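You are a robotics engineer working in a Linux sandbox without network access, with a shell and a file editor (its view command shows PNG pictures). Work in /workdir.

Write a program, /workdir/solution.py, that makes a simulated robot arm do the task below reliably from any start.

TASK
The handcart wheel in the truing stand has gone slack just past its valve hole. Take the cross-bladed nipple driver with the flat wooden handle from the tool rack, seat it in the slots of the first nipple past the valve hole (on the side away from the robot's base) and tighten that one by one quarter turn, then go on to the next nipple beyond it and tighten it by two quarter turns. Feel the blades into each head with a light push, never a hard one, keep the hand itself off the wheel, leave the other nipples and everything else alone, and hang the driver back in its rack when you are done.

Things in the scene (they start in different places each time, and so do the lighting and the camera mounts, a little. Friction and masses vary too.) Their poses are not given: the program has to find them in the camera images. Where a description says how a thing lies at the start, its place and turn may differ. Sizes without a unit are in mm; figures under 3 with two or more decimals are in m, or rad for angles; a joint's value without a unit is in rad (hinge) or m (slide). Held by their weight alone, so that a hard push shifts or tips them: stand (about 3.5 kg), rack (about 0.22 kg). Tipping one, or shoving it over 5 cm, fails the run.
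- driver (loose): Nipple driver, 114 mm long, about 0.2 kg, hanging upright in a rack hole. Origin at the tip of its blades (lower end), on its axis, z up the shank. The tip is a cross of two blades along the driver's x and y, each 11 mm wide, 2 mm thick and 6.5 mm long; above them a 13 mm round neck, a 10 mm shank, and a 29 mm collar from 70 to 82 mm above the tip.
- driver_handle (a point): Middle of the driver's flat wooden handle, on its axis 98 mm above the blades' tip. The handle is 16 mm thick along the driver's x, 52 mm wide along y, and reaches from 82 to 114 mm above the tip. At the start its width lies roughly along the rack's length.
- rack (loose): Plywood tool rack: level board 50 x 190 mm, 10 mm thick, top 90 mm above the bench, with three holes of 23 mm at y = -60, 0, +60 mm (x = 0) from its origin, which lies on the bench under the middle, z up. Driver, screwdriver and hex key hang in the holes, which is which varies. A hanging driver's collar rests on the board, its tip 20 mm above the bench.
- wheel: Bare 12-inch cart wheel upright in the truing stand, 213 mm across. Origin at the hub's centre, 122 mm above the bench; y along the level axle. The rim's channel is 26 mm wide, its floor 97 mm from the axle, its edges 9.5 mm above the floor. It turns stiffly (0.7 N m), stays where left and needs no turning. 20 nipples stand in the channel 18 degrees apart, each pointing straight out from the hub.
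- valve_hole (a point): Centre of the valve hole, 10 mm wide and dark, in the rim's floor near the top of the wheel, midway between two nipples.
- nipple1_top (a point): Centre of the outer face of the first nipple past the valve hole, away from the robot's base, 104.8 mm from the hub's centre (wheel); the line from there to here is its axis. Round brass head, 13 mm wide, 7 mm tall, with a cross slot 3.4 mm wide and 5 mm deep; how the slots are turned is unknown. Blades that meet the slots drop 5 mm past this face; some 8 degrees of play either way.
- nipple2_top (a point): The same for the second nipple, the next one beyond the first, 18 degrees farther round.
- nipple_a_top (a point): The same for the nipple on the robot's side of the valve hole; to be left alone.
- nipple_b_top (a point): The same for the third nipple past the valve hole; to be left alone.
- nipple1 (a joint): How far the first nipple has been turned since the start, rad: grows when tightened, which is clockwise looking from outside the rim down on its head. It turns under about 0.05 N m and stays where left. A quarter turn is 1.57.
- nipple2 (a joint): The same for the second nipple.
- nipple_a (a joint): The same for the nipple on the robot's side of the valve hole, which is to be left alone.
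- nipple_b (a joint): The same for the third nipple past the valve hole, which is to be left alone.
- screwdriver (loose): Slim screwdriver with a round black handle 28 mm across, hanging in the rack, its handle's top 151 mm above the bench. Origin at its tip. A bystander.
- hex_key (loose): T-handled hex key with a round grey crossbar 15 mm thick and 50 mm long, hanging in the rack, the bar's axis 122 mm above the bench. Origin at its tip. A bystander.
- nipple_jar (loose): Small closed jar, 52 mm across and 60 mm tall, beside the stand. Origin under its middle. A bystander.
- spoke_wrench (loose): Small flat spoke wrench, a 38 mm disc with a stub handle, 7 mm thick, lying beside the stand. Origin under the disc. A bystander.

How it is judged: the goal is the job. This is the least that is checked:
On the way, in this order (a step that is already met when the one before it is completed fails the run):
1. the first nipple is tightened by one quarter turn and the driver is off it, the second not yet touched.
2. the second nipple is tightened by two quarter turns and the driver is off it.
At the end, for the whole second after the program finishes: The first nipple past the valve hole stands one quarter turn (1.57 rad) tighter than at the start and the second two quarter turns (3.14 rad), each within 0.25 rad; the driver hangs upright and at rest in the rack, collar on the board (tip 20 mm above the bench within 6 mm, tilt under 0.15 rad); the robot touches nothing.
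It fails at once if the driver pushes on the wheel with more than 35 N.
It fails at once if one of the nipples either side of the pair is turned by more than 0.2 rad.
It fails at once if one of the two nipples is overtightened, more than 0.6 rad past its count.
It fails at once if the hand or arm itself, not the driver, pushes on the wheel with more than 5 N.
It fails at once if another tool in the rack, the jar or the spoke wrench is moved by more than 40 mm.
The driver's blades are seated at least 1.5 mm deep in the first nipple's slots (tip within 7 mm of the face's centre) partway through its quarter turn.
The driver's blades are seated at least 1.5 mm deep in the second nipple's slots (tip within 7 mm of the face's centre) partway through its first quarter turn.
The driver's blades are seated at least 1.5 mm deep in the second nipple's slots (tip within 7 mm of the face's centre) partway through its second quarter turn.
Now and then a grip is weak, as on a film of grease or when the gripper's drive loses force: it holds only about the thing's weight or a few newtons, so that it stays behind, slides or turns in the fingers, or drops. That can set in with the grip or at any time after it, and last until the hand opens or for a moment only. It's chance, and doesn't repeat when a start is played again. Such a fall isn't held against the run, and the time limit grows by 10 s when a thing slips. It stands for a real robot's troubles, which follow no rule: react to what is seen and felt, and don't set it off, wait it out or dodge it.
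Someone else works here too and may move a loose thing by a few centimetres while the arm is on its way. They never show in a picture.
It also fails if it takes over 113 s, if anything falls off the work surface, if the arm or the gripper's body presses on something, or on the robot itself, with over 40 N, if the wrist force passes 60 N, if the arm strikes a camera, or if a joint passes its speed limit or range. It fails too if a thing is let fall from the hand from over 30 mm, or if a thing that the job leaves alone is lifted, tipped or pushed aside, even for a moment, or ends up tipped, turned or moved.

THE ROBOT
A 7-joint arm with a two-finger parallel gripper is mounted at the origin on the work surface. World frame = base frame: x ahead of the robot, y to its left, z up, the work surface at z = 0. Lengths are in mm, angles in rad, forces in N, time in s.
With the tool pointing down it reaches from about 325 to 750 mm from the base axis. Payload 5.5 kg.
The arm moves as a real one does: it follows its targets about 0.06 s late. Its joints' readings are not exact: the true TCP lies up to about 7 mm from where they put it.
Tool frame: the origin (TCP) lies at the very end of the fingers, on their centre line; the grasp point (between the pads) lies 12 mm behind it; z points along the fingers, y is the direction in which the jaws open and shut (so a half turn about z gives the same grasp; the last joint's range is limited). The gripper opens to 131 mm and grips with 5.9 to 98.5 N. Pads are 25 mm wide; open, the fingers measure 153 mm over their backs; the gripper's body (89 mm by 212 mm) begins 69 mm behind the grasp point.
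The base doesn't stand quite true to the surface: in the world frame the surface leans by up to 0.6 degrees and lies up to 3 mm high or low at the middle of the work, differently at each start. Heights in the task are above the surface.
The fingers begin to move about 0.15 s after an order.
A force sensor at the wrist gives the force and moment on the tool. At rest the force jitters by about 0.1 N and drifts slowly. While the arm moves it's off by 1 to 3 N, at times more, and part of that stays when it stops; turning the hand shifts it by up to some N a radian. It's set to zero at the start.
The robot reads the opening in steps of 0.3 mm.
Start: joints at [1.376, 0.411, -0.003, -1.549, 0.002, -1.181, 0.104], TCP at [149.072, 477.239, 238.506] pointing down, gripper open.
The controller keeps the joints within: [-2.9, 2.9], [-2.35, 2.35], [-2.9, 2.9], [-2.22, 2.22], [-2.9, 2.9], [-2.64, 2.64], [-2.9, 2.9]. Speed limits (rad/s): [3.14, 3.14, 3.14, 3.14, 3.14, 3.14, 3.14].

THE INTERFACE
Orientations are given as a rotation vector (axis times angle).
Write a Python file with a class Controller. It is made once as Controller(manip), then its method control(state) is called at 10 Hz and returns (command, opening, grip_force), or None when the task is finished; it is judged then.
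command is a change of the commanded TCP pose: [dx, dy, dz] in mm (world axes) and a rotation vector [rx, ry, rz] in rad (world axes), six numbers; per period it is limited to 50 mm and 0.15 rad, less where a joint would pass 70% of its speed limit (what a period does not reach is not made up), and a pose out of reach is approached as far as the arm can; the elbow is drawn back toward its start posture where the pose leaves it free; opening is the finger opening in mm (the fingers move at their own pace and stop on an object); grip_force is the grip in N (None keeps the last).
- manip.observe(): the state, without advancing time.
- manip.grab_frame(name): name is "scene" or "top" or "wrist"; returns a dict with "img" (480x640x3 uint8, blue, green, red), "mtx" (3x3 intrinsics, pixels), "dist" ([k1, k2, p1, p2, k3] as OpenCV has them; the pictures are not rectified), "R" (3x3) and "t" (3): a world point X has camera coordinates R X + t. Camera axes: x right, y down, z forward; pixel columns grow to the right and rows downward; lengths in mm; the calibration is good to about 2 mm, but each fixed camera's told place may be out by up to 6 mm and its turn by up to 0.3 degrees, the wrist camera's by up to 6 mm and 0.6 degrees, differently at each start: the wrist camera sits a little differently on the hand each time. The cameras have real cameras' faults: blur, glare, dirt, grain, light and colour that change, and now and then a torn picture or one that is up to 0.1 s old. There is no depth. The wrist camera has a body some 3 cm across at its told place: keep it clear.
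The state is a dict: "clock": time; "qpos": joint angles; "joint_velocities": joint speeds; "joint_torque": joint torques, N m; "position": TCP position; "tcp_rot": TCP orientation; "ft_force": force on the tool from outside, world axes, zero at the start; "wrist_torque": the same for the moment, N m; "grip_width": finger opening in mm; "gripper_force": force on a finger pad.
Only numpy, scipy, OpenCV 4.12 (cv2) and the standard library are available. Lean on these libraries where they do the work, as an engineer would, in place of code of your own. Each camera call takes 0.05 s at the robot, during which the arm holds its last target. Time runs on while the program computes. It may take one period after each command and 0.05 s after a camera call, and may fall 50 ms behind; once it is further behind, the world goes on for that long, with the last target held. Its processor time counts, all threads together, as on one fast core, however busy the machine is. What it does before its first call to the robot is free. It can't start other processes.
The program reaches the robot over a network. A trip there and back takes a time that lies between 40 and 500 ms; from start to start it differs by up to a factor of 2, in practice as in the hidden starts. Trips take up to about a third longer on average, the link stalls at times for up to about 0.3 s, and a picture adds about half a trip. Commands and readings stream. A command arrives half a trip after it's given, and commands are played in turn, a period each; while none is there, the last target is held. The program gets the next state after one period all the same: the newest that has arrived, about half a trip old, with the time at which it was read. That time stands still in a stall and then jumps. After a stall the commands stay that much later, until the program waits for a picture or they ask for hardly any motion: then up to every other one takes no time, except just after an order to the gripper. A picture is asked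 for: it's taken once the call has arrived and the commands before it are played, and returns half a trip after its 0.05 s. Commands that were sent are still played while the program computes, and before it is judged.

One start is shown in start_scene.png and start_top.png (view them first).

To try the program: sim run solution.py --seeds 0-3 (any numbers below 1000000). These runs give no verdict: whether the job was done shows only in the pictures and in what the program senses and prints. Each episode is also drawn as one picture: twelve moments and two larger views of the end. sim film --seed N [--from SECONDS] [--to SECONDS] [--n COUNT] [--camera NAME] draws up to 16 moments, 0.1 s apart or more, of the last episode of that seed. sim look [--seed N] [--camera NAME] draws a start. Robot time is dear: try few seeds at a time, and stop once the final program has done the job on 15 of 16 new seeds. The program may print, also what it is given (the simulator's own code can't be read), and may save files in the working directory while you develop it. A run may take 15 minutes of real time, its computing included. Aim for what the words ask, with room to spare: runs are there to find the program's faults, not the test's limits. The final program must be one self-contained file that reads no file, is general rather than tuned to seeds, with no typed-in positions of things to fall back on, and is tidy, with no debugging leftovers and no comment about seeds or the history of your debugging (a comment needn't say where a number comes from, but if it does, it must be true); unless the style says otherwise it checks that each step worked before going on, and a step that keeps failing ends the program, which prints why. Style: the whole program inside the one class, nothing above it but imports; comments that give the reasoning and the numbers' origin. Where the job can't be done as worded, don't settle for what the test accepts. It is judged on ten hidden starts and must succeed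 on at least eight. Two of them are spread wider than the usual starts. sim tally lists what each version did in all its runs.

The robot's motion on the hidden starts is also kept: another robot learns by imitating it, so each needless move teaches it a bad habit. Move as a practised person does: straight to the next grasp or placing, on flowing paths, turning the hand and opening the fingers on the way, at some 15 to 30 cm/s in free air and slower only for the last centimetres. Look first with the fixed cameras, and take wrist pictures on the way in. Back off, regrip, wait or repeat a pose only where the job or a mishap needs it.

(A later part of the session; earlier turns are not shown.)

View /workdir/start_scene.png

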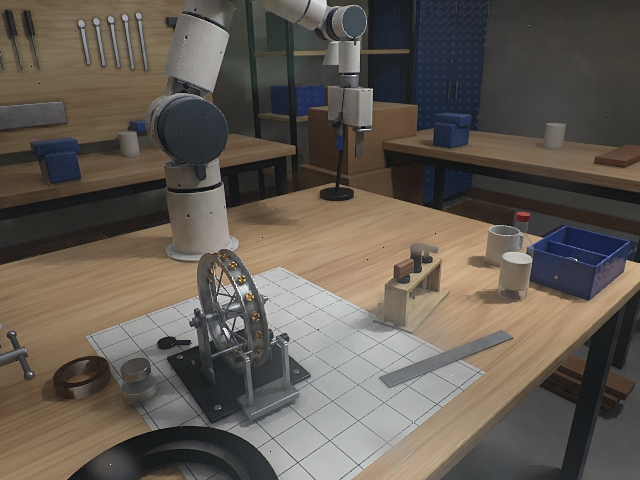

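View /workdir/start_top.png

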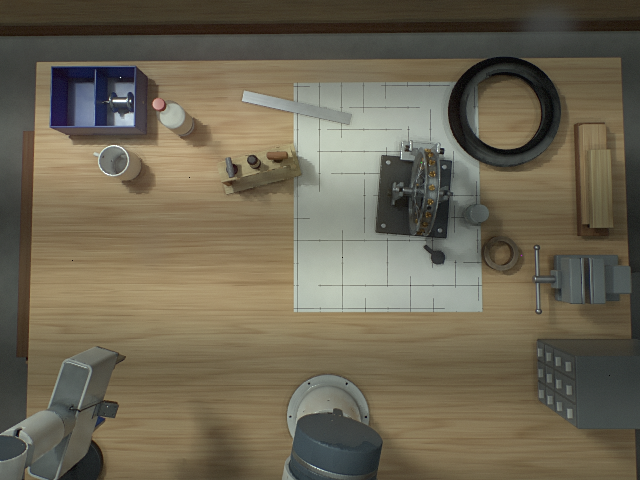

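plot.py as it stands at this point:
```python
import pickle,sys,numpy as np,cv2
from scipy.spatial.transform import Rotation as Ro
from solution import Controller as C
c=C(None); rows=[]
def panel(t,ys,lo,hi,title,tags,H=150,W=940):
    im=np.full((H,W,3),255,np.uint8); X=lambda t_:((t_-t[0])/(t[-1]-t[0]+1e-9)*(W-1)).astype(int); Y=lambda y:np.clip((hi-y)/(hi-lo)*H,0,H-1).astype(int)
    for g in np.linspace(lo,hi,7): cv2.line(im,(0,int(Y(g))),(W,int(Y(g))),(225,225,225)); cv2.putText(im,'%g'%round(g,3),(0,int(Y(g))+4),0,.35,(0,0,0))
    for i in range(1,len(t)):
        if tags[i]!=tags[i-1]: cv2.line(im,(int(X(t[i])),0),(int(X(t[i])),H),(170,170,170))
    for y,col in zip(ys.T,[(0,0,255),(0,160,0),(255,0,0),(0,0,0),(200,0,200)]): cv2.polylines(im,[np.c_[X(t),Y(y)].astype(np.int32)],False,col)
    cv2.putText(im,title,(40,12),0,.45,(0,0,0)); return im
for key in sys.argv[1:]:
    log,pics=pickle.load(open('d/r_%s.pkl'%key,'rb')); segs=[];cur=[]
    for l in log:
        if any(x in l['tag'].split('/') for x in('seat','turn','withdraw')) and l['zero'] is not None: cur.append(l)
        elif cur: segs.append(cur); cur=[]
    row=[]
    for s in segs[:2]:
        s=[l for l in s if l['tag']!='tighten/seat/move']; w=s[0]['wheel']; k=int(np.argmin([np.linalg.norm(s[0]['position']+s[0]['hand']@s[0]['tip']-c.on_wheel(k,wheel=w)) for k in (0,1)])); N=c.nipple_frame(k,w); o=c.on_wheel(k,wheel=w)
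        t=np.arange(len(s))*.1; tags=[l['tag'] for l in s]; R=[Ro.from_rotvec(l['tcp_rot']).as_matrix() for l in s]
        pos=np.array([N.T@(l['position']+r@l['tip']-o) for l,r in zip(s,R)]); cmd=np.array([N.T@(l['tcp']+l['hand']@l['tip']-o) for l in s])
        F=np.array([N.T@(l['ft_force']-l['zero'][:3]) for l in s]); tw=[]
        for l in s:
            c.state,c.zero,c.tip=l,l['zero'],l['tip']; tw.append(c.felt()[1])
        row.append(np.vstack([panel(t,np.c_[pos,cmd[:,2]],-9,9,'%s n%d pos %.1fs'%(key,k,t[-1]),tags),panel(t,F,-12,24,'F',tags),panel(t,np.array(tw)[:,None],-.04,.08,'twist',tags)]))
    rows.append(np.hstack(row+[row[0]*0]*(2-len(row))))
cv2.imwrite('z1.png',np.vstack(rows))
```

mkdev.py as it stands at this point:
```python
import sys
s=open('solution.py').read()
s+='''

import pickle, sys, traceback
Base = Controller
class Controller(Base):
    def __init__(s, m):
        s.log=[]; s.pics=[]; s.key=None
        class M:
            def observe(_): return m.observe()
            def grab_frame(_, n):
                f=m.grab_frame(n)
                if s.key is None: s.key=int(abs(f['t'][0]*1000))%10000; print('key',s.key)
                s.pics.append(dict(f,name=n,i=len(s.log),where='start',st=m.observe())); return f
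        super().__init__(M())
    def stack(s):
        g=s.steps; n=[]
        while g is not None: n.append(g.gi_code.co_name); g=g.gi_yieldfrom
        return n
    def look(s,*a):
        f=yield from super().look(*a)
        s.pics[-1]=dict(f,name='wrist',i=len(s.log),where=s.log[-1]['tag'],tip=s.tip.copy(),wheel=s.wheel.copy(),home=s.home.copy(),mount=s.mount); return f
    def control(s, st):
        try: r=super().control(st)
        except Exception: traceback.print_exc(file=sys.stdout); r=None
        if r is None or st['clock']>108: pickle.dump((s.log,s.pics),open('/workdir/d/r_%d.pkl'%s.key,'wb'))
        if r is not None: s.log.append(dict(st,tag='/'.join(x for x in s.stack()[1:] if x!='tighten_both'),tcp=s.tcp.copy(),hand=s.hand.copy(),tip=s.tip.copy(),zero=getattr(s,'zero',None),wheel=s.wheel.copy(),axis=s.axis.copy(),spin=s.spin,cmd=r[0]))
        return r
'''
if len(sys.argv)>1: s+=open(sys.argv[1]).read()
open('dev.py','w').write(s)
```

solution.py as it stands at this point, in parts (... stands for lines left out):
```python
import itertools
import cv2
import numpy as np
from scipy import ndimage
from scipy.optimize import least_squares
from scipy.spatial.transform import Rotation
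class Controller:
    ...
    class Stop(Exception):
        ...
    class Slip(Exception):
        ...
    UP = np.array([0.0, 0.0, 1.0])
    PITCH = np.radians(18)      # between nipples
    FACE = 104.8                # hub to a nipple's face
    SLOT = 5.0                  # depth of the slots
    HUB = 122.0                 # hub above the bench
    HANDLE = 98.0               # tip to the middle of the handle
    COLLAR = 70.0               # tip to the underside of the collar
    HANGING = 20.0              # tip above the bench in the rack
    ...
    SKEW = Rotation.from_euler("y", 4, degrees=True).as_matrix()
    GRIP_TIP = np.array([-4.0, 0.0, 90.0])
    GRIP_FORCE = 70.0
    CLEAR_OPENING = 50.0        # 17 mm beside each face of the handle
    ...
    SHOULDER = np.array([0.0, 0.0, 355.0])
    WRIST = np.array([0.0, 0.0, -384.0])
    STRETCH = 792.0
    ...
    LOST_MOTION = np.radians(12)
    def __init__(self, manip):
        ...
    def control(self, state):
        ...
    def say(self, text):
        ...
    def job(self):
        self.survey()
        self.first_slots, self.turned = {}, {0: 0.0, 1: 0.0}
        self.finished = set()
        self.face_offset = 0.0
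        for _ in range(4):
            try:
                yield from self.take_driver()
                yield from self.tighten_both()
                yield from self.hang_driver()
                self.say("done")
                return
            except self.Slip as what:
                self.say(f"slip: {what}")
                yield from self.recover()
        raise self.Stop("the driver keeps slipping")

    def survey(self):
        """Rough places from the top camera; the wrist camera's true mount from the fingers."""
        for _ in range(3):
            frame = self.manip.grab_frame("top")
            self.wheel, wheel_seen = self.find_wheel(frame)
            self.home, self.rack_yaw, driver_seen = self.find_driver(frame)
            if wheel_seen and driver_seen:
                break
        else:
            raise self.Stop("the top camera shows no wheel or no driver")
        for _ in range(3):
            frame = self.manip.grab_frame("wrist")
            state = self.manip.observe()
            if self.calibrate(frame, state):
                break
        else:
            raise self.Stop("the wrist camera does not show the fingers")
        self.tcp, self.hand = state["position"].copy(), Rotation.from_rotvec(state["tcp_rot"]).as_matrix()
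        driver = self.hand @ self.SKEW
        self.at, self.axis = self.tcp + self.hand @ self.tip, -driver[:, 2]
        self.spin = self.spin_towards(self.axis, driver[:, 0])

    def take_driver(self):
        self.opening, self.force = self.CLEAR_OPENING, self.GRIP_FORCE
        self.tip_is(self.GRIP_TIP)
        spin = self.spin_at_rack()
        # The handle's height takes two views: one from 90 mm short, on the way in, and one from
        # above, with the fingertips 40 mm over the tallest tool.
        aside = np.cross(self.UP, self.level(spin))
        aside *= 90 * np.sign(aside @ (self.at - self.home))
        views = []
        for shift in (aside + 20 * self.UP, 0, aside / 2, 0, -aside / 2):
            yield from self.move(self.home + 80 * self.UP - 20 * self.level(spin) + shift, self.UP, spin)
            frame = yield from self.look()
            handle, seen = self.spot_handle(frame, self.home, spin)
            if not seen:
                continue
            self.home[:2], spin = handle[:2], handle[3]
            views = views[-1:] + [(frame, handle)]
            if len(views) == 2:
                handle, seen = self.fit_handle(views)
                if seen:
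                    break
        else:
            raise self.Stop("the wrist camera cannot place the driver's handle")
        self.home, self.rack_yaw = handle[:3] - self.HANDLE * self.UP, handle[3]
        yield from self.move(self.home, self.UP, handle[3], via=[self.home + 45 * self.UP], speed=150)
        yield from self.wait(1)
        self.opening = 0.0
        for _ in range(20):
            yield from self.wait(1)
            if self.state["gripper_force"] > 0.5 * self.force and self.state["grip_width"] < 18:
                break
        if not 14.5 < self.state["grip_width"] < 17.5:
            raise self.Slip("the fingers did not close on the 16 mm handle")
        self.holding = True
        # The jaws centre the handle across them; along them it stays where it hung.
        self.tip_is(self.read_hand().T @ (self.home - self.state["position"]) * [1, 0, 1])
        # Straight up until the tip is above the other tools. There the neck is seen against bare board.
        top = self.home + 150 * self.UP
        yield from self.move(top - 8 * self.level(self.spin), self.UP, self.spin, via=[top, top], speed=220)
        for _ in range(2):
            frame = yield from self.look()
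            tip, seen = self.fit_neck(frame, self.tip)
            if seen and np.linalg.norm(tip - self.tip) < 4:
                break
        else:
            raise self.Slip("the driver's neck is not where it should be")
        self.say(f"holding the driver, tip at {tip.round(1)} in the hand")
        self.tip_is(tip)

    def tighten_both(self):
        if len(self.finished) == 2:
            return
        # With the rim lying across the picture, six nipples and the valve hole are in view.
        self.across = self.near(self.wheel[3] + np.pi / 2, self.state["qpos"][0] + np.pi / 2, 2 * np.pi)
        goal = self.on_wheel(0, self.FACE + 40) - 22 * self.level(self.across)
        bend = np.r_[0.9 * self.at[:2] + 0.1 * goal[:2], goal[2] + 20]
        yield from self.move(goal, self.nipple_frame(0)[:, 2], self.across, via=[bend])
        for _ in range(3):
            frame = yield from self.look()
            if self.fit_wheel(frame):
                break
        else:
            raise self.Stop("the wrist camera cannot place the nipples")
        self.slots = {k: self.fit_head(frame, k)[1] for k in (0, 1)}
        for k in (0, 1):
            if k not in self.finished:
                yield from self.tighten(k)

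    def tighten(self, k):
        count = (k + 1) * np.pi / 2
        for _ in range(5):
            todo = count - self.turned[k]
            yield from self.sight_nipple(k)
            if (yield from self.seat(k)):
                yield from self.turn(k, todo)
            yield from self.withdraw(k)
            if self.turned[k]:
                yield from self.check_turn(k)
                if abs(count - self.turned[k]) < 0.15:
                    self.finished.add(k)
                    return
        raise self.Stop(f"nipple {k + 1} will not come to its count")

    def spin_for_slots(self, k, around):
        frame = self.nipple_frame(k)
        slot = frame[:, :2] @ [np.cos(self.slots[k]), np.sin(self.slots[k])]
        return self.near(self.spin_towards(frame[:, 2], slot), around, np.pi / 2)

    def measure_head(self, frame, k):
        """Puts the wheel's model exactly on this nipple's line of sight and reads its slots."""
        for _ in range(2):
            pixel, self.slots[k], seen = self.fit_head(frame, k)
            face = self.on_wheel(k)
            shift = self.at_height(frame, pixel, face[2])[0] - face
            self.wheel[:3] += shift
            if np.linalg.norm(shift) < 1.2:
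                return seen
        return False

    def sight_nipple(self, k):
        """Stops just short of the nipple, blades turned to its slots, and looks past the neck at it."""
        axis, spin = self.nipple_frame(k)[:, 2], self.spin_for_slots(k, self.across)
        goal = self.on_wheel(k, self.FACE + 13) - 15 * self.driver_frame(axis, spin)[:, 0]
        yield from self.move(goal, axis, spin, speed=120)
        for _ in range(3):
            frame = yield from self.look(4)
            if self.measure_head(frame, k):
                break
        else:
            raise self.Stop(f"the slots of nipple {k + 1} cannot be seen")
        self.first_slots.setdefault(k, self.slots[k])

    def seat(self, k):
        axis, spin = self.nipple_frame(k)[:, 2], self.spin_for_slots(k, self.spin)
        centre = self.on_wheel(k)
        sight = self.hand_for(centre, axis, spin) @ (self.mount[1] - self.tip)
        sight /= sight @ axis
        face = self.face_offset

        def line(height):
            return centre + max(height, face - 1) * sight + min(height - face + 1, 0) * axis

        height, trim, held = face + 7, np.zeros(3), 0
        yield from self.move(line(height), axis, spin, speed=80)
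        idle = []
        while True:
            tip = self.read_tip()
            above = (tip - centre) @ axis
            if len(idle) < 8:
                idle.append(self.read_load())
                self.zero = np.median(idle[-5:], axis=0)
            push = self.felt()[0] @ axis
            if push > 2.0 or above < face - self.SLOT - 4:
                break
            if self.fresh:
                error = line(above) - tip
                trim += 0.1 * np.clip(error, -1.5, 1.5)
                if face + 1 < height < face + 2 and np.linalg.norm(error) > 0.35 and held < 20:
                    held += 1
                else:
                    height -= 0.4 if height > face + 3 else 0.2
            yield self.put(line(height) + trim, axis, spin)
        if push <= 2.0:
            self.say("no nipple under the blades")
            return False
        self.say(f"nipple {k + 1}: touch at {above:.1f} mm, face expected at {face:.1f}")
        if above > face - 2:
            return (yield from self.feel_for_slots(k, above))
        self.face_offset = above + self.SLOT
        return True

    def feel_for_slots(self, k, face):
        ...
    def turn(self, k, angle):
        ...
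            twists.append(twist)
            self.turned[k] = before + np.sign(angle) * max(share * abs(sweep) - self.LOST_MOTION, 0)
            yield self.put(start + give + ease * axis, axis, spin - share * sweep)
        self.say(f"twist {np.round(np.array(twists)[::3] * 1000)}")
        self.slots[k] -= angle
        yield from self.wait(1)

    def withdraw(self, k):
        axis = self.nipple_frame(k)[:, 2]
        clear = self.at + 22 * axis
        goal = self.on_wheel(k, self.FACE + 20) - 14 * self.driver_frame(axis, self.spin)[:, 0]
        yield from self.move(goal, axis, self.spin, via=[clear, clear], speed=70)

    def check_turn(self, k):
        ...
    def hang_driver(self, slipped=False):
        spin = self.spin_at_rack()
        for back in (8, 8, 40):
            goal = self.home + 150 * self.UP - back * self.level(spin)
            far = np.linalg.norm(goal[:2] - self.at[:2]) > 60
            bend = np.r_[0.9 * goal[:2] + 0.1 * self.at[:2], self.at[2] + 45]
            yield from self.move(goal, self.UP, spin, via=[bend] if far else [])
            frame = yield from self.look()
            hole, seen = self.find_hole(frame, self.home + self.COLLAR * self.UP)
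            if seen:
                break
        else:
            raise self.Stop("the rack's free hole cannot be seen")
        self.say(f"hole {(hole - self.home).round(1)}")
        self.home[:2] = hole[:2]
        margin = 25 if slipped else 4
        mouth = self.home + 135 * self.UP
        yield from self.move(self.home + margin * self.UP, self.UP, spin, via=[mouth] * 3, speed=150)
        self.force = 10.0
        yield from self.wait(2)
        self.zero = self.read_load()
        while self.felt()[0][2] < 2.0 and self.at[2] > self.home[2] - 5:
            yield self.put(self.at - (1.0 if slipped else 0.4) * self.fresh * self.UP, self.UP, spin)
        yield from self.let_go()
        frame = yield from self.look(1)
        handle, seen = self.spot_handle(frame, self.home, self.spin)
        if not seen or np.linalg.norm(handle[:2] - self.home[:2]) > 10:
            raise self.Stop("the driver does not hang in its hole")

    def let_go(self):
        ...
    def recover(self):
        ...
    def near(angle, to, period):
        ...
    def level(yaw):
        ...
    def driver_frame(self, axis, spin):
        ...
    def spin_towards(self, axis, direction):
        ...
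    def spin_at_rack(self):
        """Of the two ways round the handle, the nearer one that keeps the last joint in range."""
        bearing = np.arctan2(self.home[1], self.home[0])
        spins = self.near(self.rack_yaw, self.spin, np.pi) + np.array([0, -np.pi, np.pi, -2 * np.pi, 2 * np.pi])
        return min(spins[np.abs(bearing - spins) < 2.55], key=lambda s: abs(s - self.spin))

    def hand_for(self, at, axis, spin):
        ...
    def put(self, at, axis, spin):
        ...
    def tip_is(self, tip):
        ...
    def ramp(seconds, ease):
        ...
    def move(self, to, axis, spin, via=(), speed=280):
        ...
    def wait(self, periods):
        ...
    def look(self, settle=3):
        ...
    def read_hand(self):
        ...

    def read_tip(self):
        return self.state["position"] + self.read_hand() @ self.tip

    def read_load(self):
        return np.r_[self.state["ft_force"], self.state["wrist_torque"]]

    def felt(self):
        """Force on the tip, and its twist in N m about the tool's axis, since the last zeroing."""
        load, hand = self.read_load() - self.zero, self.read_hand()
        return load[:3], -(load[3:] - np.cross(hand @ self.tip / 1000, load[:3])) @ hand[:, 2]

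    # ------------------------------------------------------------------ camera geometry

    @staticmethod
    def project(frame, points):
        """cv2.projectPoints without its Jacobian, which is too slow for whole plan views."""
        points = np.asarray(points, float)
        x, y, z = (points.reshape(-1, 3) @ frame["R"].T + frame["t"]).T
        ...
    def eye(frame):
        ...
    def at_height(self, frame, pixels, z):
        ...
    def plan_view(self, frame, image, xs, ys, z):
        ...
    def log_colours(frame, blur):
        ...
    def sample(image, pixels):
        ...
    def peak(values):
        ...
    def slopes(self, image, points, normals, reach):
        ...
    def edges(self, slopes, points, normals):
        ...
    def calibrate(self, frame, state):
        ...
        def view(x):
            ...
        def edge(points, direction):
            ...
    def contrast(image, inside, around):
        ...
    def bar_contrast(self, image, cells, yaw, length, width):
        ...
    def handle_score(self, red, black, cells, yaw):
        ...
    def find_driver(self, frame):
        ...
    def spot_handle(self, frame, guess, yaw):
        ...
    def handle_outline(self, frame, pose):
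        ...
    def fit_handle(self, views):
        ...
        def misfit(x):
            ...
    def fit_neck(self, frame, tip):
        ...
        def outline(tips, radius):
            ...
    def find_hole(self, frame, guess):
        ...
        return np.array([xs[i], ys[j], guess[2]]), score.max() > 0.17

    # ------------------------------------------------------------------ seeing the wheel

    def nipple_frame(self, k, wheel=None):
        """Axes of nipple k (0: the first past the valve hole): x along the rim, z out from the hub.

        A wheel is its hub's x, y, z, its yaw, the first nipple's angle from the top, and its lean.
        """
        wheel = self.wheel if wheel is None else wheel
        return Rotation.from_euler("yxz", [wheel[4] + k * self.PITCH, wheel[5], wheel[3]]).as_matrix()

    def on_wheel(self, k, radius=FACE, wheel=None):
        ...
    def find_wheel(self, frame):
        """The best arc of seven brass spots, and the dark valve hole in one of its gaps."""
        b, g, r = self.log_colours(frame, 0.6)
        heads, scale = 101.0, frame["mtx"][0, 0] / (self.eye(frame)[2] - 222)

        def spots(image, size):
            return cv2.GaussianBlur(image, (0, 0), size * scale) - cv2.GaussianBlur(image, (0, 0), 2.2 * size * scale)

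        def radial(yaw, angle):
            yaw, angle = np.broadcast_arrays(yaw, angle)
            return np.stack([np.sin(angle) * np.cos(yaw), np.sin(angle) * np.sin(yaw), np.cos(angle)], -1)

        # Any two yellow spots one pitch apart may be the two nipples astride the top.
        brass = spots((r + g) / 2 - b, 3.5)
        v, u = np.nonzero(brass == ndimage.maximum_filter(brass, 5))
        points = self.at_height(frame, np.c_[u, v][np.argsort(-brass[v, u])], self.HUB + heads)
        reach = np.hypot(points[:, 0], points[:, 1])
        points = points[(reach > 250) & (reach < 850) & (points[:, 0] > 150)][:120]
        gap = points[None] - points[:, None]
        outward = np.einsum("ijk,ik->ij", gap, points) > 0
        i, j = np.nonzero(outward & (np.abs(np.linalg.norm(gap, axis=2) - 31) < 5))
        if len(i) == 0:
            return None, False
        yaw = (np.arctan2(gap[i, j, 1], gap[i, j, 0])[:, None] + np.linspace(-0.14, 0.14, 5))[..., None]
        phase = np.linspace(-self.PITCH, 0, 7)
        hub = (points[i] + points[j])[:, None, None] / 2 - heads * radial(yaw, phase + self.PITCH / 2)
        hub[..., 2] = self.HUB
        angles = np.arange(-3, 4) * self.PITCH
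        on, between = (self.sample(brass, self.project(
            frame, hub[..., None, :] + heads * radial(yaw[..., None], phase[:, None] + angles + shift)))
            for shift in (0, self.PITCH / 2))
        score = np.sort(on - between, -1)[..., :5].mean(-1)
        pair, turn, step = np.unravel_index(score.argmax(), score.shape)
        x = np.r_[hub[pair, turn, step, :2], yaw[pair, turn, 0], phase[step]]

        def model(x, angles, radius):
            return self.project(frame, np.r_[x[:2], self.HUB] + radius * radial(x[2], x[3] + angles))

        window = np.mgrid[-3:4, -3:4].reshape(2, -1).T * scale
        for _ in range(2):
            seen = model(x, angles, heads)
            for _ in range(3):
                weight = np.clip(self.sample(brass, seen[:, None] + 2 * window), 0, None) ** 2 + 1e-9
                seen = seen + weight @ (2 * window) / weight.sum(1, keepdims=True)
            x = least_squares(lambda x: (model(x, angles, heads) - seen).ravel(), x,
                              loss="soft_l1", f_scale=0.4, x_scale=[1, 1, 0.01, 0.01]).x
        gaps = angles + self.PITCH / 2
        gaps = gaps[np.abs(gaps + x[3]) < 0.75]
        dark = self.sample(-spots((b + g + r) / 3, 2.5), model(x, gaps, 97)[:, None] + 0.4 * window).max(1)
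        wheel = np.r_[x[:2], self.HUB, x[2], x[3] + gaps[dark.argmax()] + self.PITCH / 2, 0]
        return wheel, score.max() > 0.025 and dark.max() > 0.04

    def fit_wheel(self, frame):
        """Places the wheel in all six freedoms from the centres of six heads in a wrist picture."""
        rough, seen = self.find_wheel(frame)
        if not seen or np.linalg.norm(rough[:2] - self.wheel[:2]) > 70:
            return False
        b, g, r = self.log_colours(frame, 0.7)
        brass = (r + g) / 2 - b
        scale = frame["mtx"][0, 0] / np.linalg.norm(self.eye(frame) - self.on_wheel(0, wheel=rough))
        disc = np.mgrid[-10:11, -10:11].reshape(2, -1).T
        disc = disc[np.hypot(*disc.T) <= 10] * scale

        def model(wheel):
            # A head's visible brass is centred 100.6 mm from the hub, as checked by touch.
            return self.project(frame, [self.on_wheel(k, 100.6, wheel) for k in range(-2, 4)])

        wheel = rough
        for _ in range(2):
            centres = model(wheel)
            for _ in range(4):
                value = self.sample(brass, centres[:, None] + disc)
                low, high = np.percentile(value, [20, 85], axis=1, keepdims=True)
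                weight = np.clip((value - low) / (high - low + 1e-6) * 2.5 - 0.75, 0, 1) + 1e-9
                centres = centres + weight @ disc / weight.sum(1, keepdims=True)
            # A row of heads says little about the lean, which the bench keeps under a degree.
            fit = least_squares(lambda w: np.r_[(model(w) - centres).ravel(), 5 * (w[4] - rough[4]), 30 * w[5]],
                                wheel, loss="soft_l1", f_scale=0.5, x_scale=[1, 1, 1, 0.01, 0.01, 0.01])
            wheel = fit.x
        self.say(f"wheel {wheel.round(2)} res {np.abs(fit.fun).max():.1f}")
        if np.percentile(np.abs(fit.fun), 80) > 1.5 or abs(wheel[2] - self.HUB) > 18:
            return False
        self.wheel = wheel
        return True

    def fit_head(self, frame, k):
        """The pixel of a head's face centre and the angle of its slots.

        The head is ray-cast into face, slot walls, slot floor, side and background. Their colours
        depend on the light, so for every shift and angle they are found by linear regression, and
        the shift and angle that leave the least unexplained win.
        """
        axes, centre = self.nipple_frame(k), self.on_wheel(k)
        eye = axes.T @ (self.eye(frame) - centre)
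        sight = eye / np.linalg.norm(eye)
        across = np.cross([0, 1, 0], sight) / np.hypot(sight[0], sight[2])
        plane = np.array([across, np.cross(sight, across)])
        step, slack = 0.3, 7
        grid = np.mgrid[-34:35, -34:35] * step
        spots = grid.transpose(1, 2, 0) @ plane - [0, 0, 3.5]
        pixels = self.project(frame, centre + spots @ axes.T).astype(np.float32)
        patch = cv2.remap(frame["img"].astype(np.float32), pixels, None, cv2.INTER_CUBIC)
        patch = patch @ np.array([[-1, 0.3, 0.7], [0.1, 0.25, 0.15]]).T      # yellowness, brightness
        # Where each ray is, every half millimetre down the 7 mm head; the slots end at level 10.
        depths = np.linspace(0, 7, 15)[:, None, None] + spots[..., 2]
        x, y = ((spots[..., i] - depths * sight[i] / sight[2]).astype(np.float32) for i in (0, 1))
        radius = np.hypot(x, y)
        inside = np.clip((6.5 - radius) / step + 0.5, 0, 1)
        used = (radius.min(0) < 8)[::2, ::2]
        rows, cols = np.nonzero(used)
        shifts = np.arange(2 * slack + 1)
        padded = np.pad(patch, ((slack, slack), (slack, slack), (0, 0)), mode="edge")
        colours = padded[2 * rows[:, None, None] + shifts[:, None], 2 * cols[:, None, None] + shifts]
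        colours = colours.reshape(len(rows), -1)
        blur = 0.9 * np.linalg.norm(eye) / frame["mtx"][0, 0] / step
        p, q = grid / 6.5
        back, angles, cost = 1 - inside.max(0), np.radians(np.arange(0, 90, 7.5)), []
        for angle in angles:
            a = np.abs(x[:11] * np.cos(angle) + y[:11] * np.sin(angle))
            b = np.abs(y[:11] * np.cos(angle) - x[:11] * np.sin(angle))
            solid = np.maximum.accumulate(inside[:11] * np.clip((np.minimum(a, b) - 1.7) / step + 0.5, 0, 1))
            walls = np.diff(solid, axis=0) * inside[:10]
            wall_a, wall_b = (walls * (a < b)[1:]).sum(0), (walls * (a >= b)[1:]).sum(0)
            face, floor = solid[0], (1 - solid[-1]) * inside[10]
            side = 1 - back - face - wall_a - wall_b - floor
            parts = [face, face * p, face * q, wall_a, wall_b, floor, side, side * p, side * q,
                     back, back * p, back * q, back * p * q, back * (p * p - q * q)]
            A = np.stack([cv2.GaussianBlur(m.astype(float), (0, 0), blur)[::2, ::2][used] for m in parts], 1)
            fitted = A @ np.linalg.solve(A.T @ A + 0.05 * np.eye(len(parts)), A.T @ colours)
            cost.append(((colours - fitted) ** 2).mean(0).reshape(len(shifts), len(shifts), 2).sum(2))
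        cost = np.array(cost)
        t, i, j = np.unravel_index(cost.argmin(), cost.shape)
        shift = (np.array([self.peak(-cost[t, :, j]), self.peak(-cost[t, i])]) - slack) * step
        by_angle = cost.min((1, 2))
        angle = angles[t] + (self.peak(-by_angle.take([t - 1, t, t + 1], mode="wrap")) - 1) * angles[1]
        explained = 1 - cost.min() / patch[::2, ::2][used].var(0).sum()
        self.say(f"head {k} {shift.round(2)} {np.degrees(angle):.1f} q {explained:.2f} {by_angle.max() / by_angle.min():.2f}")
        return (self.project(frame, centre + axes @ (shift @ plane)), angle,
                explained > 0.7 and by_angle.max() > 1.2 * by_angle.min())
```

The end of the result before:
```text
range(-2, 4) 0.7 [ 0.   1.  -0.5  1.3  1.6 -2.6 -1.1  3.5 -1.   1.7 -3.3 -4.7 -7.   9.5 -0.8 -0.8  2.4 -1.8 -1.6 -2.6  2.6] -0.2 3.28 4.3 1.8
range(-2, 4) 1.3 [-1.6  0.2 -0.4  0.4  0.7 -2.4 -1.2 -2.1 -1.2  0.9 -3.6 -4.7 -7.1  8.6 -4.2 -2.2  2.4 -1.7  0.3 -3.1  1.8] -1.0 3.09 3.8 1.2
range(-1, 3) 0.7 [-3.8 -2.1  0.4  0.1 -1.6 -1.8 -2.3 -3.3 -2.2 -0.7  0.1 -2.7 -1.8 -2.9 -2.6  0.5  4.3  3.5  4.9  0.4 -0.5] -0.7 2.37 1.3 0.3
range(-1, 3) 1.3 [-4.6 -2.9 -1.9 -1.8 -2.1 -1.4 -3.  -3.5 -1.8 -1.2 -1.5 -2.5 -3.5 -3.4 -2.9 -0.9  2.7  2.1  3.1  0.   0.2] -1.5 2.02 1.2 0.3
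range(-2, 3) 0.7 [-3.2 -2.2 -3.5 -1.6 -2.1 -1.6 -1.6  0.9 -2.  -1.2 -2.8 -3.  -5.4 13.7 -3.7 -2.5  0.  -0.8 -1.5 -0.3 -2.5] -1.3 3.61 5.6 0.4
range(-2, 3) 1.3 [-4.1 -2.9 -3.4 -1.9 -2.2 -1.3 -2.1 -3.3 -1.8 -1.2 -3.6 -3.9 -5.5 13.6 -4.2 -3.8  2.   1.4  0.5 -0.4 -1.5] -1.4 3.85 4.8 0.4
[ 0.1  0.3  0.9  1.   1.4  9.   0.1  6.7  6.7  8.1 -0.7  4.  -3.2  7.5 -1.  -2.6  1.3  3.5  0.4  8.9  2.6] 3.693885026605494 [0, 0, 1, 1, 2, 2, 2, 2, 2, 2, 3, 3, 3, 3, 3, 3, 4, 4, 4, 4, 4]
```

```bash
cd /workdir; python3 - <<'E'
s=open('solution.py').read()
def between(a,b,new):
    global s
    i=s.index(a); j=s.index(b,i); s=s[:i]+new+s[j:]
def rep(a,b):
    global s
    assert s.count(a)==1,(a,s.count(a)); s=s.replace(a,b)
rep("        self.face_offset = 0.0\n","")
between("        self.across = self.near","        bend = np.r_[0.9 * self.at",'''        across = self.wheel[3] + np.pi / 2
        goal = self.on_wheel(0.4, self.FACE + 40) - 22 * self.level(across)
''')
rep("self.nipple_frame(0)[:, 2], self.across, via","self.nipple_frame(0.4)[:, 2], across, via")
between("    def tighten(self, k):","    def spin_for_slots",'''    def tighten(self, k):
        count = (k + 1) * np.pi / 2
        for _ in range(5):
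            before = self.turned[k]
            yield from self.sight_nipple(k, count - before)
            contact = yield from self.seat(k)
            if contact == "face":
                contact = yield from self.feel_for_slots(k)
            if contact in ("floor", "unsure"):
                yield from self.turn(k, count - before, contact == "floor")
            yield from self.withdraw(k)
            yield from self.check_turn(k)
            if abs(count - self.turned[k]) < 0.15:
                self.finished.add(k)
                return
            if contact == "unsure" and abs(self.turned[k] - before) < 0.15:
                self.lower_face(k, self.SLOT)
        raise self.Stop(f"nipple {k + 1} will not come to its count")

''')
rep("        for _ in range(2):\n            pixel, self.slots[k]","        for _ in range(3):\n            pixel, self.slots[k]")
between("    def sight_nipple","        goal = self.on_wheel(k, self.FACE + 13)",'''    def sight_nipple(self, k, angle):
        """Stops just short of the nipple, blades turned to its slots, and looks past the neck at it."""
        # The cross fits every quarter turn: take the nearest fit from which the last joint, which
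        # runs against the spin, stays within 2.6 rad over the whole turn.
        joint = self.state["qpos"][6]
        start = np.clip(joint, -2.5 + np.pi / 4, 2.6 - np.pi / 4 - max(angle, 0) - self.LOST_MOTION)
        axis, spin = self.nipple_frame(k)[:, 2], self.spin_for_slots(k, self.spin + joint - start)
''')
between("    def seat(self, k):","    def withdraw",'''    def height(self, k):
        """The tip's height above the nipple's face, by the arm's readings."""
        return (self.read_tip() - self.on_wheel(k)) @ self.nipple_frame(k)[:, 2]

    def lower_face(self, k, depth):
        """Touch has shown the face to be this much lower than thought; it stays on its line of sight."""
        self.wheel[:3] -= depth * self.sight

    def seat(self, k):
        """Lowers the blades until they touch, and tells what they touch."""
        axis, spin, centre = self.nipple_frame(k)[:, 2], self.spin_for_slots(k, self.spin), self.on_wheel(k)
        # Pictures give the nipple's distance only to a few mm. Coming down the line of sight, the
        # tip meets the centre of the face wherever on that line it is.
        self.sight = self.hand_for(centre, axis, spin) @ (self.mount[1] - self.tip)
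        self.sight /= self.sight @ axis
        height, trim, waited, idle, inside = 7.0, np.zeros(3), 0, [], False
        yield from self.move(centre + height * self.sight, axis, spin, speed=80)
        while height > -self.SLOT - 7:
            if len(idle) < 9:
                idle.append(self.read_load())
                self.zero = np.median(idle[-5:], axis=0)
            push, side, _ = self.felt(axis)
            if push > (2.5 if inside else 1.8):
                break
            # That line is 18 degrees off the axis, so in the slots it soon meets a wall.
            if not inside and len(idle) == 9 and np.linalg.norm(side) > 0.6 + 0.5 * abs(push):
                inside = True
                self.say(f"wall at {self.height(k):.1f}")
                trim += 0.4 * (self.sight - axis) / np.linalg.norm(self.sight - axis)
            if self.fresh and inside:
                trim += 0.04 * side + 0.2 * (self.sight - axis)
                height -= 0.2
            elif self.fresh:
                # The joints' friction leaves the tip up to 2 mm off its target; the readings show that.
                error = centre + self.height(k) * self.sight - self.read_tip()
                trim += 0.1 * np.clip(error, -1.5, 1.5) * (len(idle) > 3)
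                if 1.5 < height < 2.5 and np.linalg.norm(error) > 0.4 and waited < 15:
                    waited += 1
                else:
                    # At 2 mm/s the link's delay and the arm's 10 N/mm add up to a push of 10 N or so.
                    height -= 0.3 if height > 4 else 0.2
            yield self.put(centre + height * self.sight + trim, axis, spin)
        else:
            self.say(f"nipple {k + 1}: nothing under the blades")
            return None
        height = self.height(k)
        contact = "floor" if inside else "face" if height > -2.5 else "unsure"
        self.say(f"nipple {k + 1}: touch at {height:.1f} mm, {contact}")
        self.lower_face(k, -height - self.SLOT * (contact != "face"))
        return contact

    def feel_for_slots(self, k):
        """Slides the blades on the face in a widening spiral, under a light push, until they drop in."""
        axis = self.nipple_frame(k)[:, 2]
        plane = self.driver_frame(axis, self.spin)[:, :2]
        start, spin, phase, radius = self.at.copy(), self.spin, 0.0, 0.0
        for _ in range(150):
            (push, side, _), depth = self.felt(axis), -self.height(k)
            if depth > 3 and push > 2.5:
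                self.lower_face(k, depth - self.SLOT)
                self.say(f"nipple {k + 1}: the blades have dropped in")
                return "floor"
            if depth > self.SLOT + 3 or radius > 4 or push > 25:
                break
            if self.fresh:
                if push < 3.5:
                    start -= 0.2 * axis
                else:
                    phase += 0.3 * (depth < 1.5)
                if depth > 1.5:
                    start += 0.04 * side
            radius = 0.75 * np.sqrt(phase)
            yield self.put(start + plane @ [np.cos(phase), np.sin(phase)] * radius, axis, spin)
        self.say(f"nipple {k + 1}: slots not found")
        return None

    def turn(self, k, angle, seated):
        """Turns the nipple clockwise by this angle, for as long as it is felt to follow."""
        axis, start, spin, before = self.nipple_frame(k)[:, 2], self.at.copy(), self.spin, self.turned[k]
        sweep, hand = angle + np.sign(angle) * self.LOST_MOTION, self.read_hand()
        # As the joints reverse, their friction lets the tip sink by up to 3 mm. Backing off the
        # slots' floor by that much keeps the push light. A leaning driver has less depth to spare.
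        spare = 5.5 * np.linalg.norm(np.cross(self.hand @ self.SKEW[:, 2], axis))
        give, ease, twists, gripping = np.zeros(3), (2.6 - spare) * seated, [], False
        for share in self.ramp(abs(sweep) / 0.7, 3):
            (push, side, twist), depth = self.felt(axis), -self.height(k)
            if not seated and depth > self.SLOT + 1 and push < 3:
                self.lower_face(k, self.SLOT)
                seated, depth = True, depth - self.SLOT
            if self.fresh:
                give += 0.03 * side - 0.02 * give
                if push > (4 if seated else 12):
                    ease = min(ease + 0.15, 4)
                elif depth < 3 and push < 2:
                    ease -= 0.2
            # Past the play, a nipple that follows resists with 0.05 N m; bare blades feel a fifth of that.
            swept = Rotation.from_matrix(self.read_hand() @ hand.T).magnitude()
            twists.append((swept, twist * np.sign(angle)))
            if not gripping and swept > 0.55:
                at, felt = np.array(twists).T
                rise = felt[at > 0.3].mean() - felt[at < 0.08].mean()
                self.say(f"twist {rise:.3f}")
                if rise < 0.02:
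                    self.turned[k] = (before + self.turned[k]) / 2
                    self.say(f"nipple {k + 1} does not follow the blades")
                    return
                seated = gripping = True
            if gripping and depth < 0.7:
                self.say(f"nipple {k + 1}: the blades have ridden out")
                return
            self.turned[k] = before + np.sign(angle) * max(share * abs(sweep) - self.LOST_MOTION, 0)
            yield self.put(start + give + ease * axis, axis, spin - share * sweep)

''')
rep("np.abs(bearing - spins) < 2.55","np.abs(bearing - spins + 0.15) < 2.5")
rep("self.felt()[0][2] < 2.0","self.felt(self.UP)[0] < 2.0")
between("    def felt(self):","    # ------------------------------------------------------------------ camera geo",'''    def felt(self, axis):
        """Push along the axis, side force and clockwise twist (N m) at the tip, since the last zeroing.

        The side force comes from the moment, which is far quieter than the force reading. Their
        ratio in contact puts the tip 0.33 m from the sensor.
        """
        load, hand = self.read_load() - self.zero, self.read_hand()
        moment = load[3:] - np.cross(hand[:, :2] @ self.tip[:2] / 1000, load[:3])
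        side = np.cross(moment, hand[:, 2]) / 0.33
        push = load[:3] @ axis
        side += (load[:3] @ hand[:, 2]) * hand[:, 2]
        return push, side - (side @ axis) * axis, -moment @ hand[:, 2]

''')
rep("the first nipple's angle from the top, and its lean.","and the first nipple's angle from the top.")
rep('''"yxz", [wheel[4] + k * self.PITCH, wheel[5], wheel[3]]''','''"yz", [wheel[4] + k * self.PITCH, wheel[3]]''')
rep("+ self.PITCH / 2, 0]","+ self.PITCH / 2]")
between("    def fit_wheel","    def fit_head",'''    def head_pixel(self, frame, brass, wheel, k):
        """The middle of a head, where its cylinder's silhouette best parts brass from grey."""
        axis, middle = self.nipple_frame(k, wheel)[:, 2], self.on_wheel(k, self.FACE - 3.5, wheel)
        angles = np.linspace(0, 2 * np.pi, 32, endpoint=False)
        sight = middle - self.eye(frame)
        out = np.cross(sight, np.c_[np.cos(angles), np.sin(angles)] @ frame["R"][:2])
        out /= np.linalg.norm(out, axis=1, keepdims=True)
        radial = out - np.outer(out @ axis, axis)
        radial /= np.linalg.norm(radial, axis=1, keepdims=True)
        outline = middle + 6.5 * radial + 3.5 * np.outer(np.tanh(20 * out @ axis), axis)
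        shifts = 0.25 * np.mgrid[-16:17, -16:17].transpose(1, 2, 0)[:, :, None]
        inner, outer = (self.sample(brass, self.project(frame, outline + s * out) + shifts) for s in (-1.3, 1.3))
        score = (inner - outer).mean(2)
        i, j = np.unravel_index(score.argmax(), score.shape)
        return self.project(frame, middle) + 0.25 * (np.array([self.peak(score[:, j]), self.peak(score[i])]) - 16)

    def fit_wheel(self, frame):
        """Places the wheel from the four heads that face the wrist camera; the others merge with reflections."""
        wheel, seen = self.find_wheel(frame)
        if not seen or np.linalg.norm(wheel[:2] - self.wheel[:2]) > 70:
            return False
        b, g, r = self.log_colours(frame, 0.7)
        heads = range(-1, 3)
        # The hub's height above the rack and the top camera's angle are each about as good as
        # these four heads, so they count as measurements too.
        height, angle = self.home[2] - self.HANGING + self.HUB, self.near(self.wheel[4], wheel[4], self.PITCH)
        for _ in range(3):
            seen = [self.head_pixel(frame, (r + g) / 2 - b, wheel, k) for k in heads]

            def misfit(w):
                pixels = self.project(frame, [self.on_wheel(k, self.FACE - 3.5, w) for k in heads])
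                return np.r_[(pixels - seen).ravel(), 0.25 * (w[2] - height), 30 * (w[4] - angle)]

            fit = least_squares(misfit, wheel, loss="soft_l1", x_scale=[1, 1, 1, 0.01, 0.01])
            wheel = fit.x
        self.say(f"wheel {wheel.round(2)} res {fit.fun.round(1)}")
        if np.abs(fit.fun[:8]).max() > 2.5:
            return False
        self.wheel = wheel
        return True

''')
open('solution.py','w').write(s)
p=open('plot.py').read().replace("c.felt()[1]","c.felt(N[:,2])[2]").replace("F=np.array([N.T@(l['ft_force']-l['zero'][:3]) for l in s]); tw=[]","F=[];tw=[]").replace("tw.append(","q=c.felt(N[:,2]); F.append(np.r_[(N.T@q[1])[:2],q[0]]); tw.append(").replace("panel(t,F,-12,24","panel(t,np.array(F),-6,18").replace("w=s[0]['wheel']","w=s[-1]['wheel']")
open('plot.py','w').write(p)
d=open('mkdev.py').read().replace("import pickle, sys, traceback","import pickle, sys, traceback\nnp.set_printoptions(suppress=True,linewidth=200)"); open('mkdev.py','w').write(d)
E
python3 mkdev.py; sim run dev.py --seeds 2-9 | grep -v -E "head [01]|drawn"
```

```text
seed 2: ran (50.1 s, 0.94 s of it while the program computed)
  peaks (forces smoothed over 0.04 s; joint_speed as a share of its limit): {'wrist_N': 23.92, 'joint_speed': 0.37}
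  printed:
    key 9442
      4.2 s  handle [522.46 256.3  116.19   1.05   1.51   1.16] res 1.3 base 92
      7.8 s  neck 0.84 0.12 [-3.97  0.17] from [-3.75  0.   88.19]
      7.8 s  holding the driver, tip at [-4.   0.2 88.2] in the hand
     11.0 s  wheel [ 447.92 -281.8   117.04   -0.47   -0.16] res [-0.7 -0.1 -0.   0.2  0.8 -0.  -0.  -0.1 -0.8 -0.3]
     19.8 s  nipple 1: touch at -5.9 mm, unsure
     21.0 s  twist 0.035
     23.9 s  nipple 1 stands 1.56 rad tighter
     32.6 s  wall at -2.6
     33.3 s  nipple 2: touch at -4.3 mm, floor
     34.7 s  twist 0.053
     39.6 s  nipple 2 stands 3.14 rad tighter
     43.4 s  hole score 0.67
     43.4 s  hole [ 0.7  0.7 70. ]
     48.3 s  done
seed 3: ran (49.48 s, 0.84 s of it while the program computed)
  peaks (forces smoothed over 0.04 s; joint_speed as a share of its limit): {'wrist_N': 25.24, 'joint_speed': 0.38}
  printed:
    key 3971
      5.2 s  handle [583.58  68.47 112.52   1.35   2.14   1.77] res 2.5 base 78
      9.0 s  neck 0.95 0.13 [-2.61 -0.02] from [-4.25  0.   88.54]
      9.0 s  holding the driver, tip at [-2.6 -0.  88.5] in the hand
     11.4 s  wheel [ 516.95 -188.08  115.22   -0.24   -0.09] res [-0.2 -0.1 -0.2 -0.   0.5  0.4 -0.  -0.3 -0.3 -0.1]
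     20.4 s  nipple 1: touch at -5.4 mm, unsure
     21.7 s  twist 0.050
     24.5 s  nipple 1 stands 1.54 rad tighter
     34.0 s  wall at -3.4
     34.6 s  nipple 2: touch at -4.6 mm, floor
     35.9 s  twist 0.040
     40.9 s  nipple 2 stands 3.11 rad tighter
     43.2 s  hole score 0.72
     43.2 s  hole [ 2.8  1.4 70. ]
     47.6 s  done
seed 4: ran (53.68 s, 0.88 s of it while the program computed)
  peaks (forces smoothed over 0.04 s; joint_speed as a share of its limit): {'wrist_N': 11.83, 'joint_speed': 0.37}
  printed:
    key 6844
      4.2 s  handle [494.87 325.96 116.47   1.32  -2.06   1.47] res 2.5 base 100
      8.2 s  neck 0.38 0.28 [-0.91 -0.2 ] from [-4.91  0.   89.24]
      8.8 s  neck 0.38 0.20 [-0.95 -0.17] from [-4.91  0.   89.24]
      8.8 s  holding the driver, tip at [-1.  -0.2 89.2] in the hand
     11.6 s  wheel [574.67 -93.74 120.09  -0.67  -0.14] res [-0.1  0.1 -0.1  0.1  0.3 -0.3 -0.1  0.2 -0.1 -0.1]
     19.4 s  wall at -1.4
     21.2 s  nipple 1: touch at -4.6 mm, floor
     22.5 s  twist 0.036
     25.3 s  nipple 1 stands 1.59 rad tighter
     34.8 s  wall at -3.0
     36.2 s  nipple 2: touch at -5.1 mm, floor
     37.5 s  twist 0.038
     42.5 s  nipple 2 stands 3.14 rad tighter
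     46.8 s  hole score 0.52
     46.8 s  hole [ 0.7  4.9 70. ]
     51.8 s  done
seed 5: stopped at 17.18 s: the force at the wrist passed 60 N (17.18 s, 0.74 s of it while the program computed)
  peaks (forces smoothed over 0.04 s; joint_speed as a share of its limit): {'wrist_N': 66.21, 'joint_speed': 0.19}
  printed:
    key 8044
      4.7 s  handle [486.93 160.5  114.95   1.08  -1.26   1.61] res 2.7 base 101
      7.6 s  slip: the fingers are empty
     10.3 s  handle [485.95 160.53 113.77   1.04   1.22   1.31] res 2.8 base 84
     14.1 s  neck 0.68 0.11 [-0.97  0.19] from [-5.03 -0.   89.97]
     14.7 s  neck 0.69 0.11 [-0.97  0.18] from [-5.03 -0.   89.97]
     14.7 s  slip: the driver's neck is not where it should be
     15.7 s  hole score 0.59
     15.7 s  hole [ 2.8  4.2 70. ]
seed 6: stopped at 55.10 s: the force at the wrist passed 60 N (55.1 s, 1.08 s of it while the program computed)
  peaks (forces smoothed over 0.04 s; joint_speed as a share of its limit): {'wrist_N': 62.35, 'joint_speed': 0.63}
  printed:
    key 2359
      5.6 s  handle [693.74 136.2  114.37   1.66   1.35   0.91] res 0.7 base 67
      8.6 s  slip: the fingers are empty
     11.5 s  handle [691.14 134.95 109.93   1.64   0.09   0.45] res 2.8 base 70
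     15.5 s  neck 0.57 0.06 [-4.56 -0.17] from [-5.21  0.   87.71]
     15.5 s  holding the driver, tip at [-4.6 -0.2 87.7] in the hand
     18.6 s  wheel [ 474.97 -225.91  118.95    0.     -0.11] res [ 0.4  0.   0.4  0.  -0.3 -0.1 -0.4  0.   1.3 -0.2]
     28.8 s  wall at -6.4
     30.1 s  nipple 1: touch at -8.8 mm, floor
     31.5 s  twist 0.057
     34.2 s  nipple 1 stands 1.62 rad tighter
     43.1 s  wall at -2.9
     44.0 s  nipple 2: touch at -3.7 mm, floor
     45.4 s  twist 0.053
     50.3 s  nipple 2 stands 3.18 rad tighter
     53.4 s  hole score 0.40
     53.4 s  hole [ 0.   0.7 70. ]
seed 7: ran (50.29 s, 0.88 s of it while the program computed)
  peaks (forces smoothed over 0.04 s; joint_speed as a share of its limit): {'wrist_N': 21.82, 'joint_speed': 0.41}
  printed:
    key 100
      4.3 s  handle [445.62 214.56 116.76   1.67   1.56   1.32] res 1.5 base 108
      8.1 s  neck 0.89 0.18 [-5.13 -0.41] from [-5.   -0.   89.88]
      8.1 s  holding the driver, tip at [-5.1 -0.4 89.9] in the hand
     10.9 s  wheel [ 657.18 -140.48  117.91   -0.2    -0.26] res [-0.5 -0.1  0.   0.2  0.1 -0.2  0.3  0.1 -0.7 -0. ]
     19.7 s  wall at -4.2
     20.3 s  nipple 1: touch at -5.6 mm, floor
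     21.6 s  twist 0.058
     24.4 s  nipple 1 stands 1.55 rad tighter
     32.9 s  wall at -2.5
     34.0 s  nipple 2: touch at -4.8 mm, floor
     35.2 s  twist 0.036
     40.3 s  nipple 2 stands 3.09 rad tighter
     43.1 s  hole score 0.38
     43.1 s  hole [ 0.7  1.4 70. ]
     48.4 s  done
seed 8: ran (49.9 s, 0.78 s of it while the program computed)
  peaks (forces smoothed over 0.04 s; joint_speed as a share of its limit): {'wrist_N': 19.3, 'joint_speed': 0.39}
  printed:
    key 6168
      5.3 s  handle [569.03 103.19 114.38   1.35  -0.54   1.42] res 3.0 base 85
      9.2 s  neck 0.82 0.14 [-0.15 -0.46] from [-3.62 -0.   88.75]
      9.2 s  holding the driver, tip at [-0.2 -0.5 88.7] in the hand
     11.4 s  wheel [498.84 -70.42 117.18  -0.04  -0.18] res [-0.2 -0.4 -0.1  0.5  0.6  0.2 -0.1 -0.3 -0.3 -0.2]
     19.0 s  wall at -2.8
     19.5 s  nipple 1: touch at -3.8 mm, floor
     21.0 s  twist 0.039
     23.6 s  nipple 1 stands 1.57 rad tighter
     33.1 s  wall at -2.4
     34.0 s  nipple 2: touch at -4.4 mm, floor
     35.3 s  twist 0.041
     40.3 s  nipple 2 stands 3.17 rad tighter
     42.5 s  hole score 0.55
     42.5 s  hole [-0.7  2.8 70. ]
     48.0 s  done
seed 9: ran (48.13 s, 0.99 s of it while the program computed)
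  peaks (forces smoothed over 0.04 s; joint_speed as a share of its limit): {'wrist_N': 22.18, 'joint_speed': 0.36}
  printed:
    key 408
      5.0 s  handle [575.13 153.22 112.98   1.74   1.45   1.04] res 1.4 base 69
      8.8 s  neck 0.90 0.17 [-4.18 -0.56] from [-3.36 -0.   89.56]
      8.8 s  holding the driver, tip at [-4.2 -0.6 89.6] in the hand
     11.8 s  wheel [ 477.78 -272.42  117.95   -0.2    -0.09] res [ 0.2 -0.  -0.1  0.1  0.1  0.  -0.2 -0.   0.2 -0.1]
     19.4 s  nipple 1: touch at -3.8 mm, unsure
     20.6 s  twist 0.056
     23.4 s  nipple 1 stands 1.56 rad tighter
     32.0 s  wall at -2.3
     33.0 s  nipple 2: touch at -4.8 mm, floor
     34.3 s  twist 0.048
     39.3 s  nipple 2 stands 3.13 rad tighter
     42.3 s  hole score 0.79
     42.3 s  hole [ 0.7 -2.8 70. ]
     46.3 s  done
8 run
```

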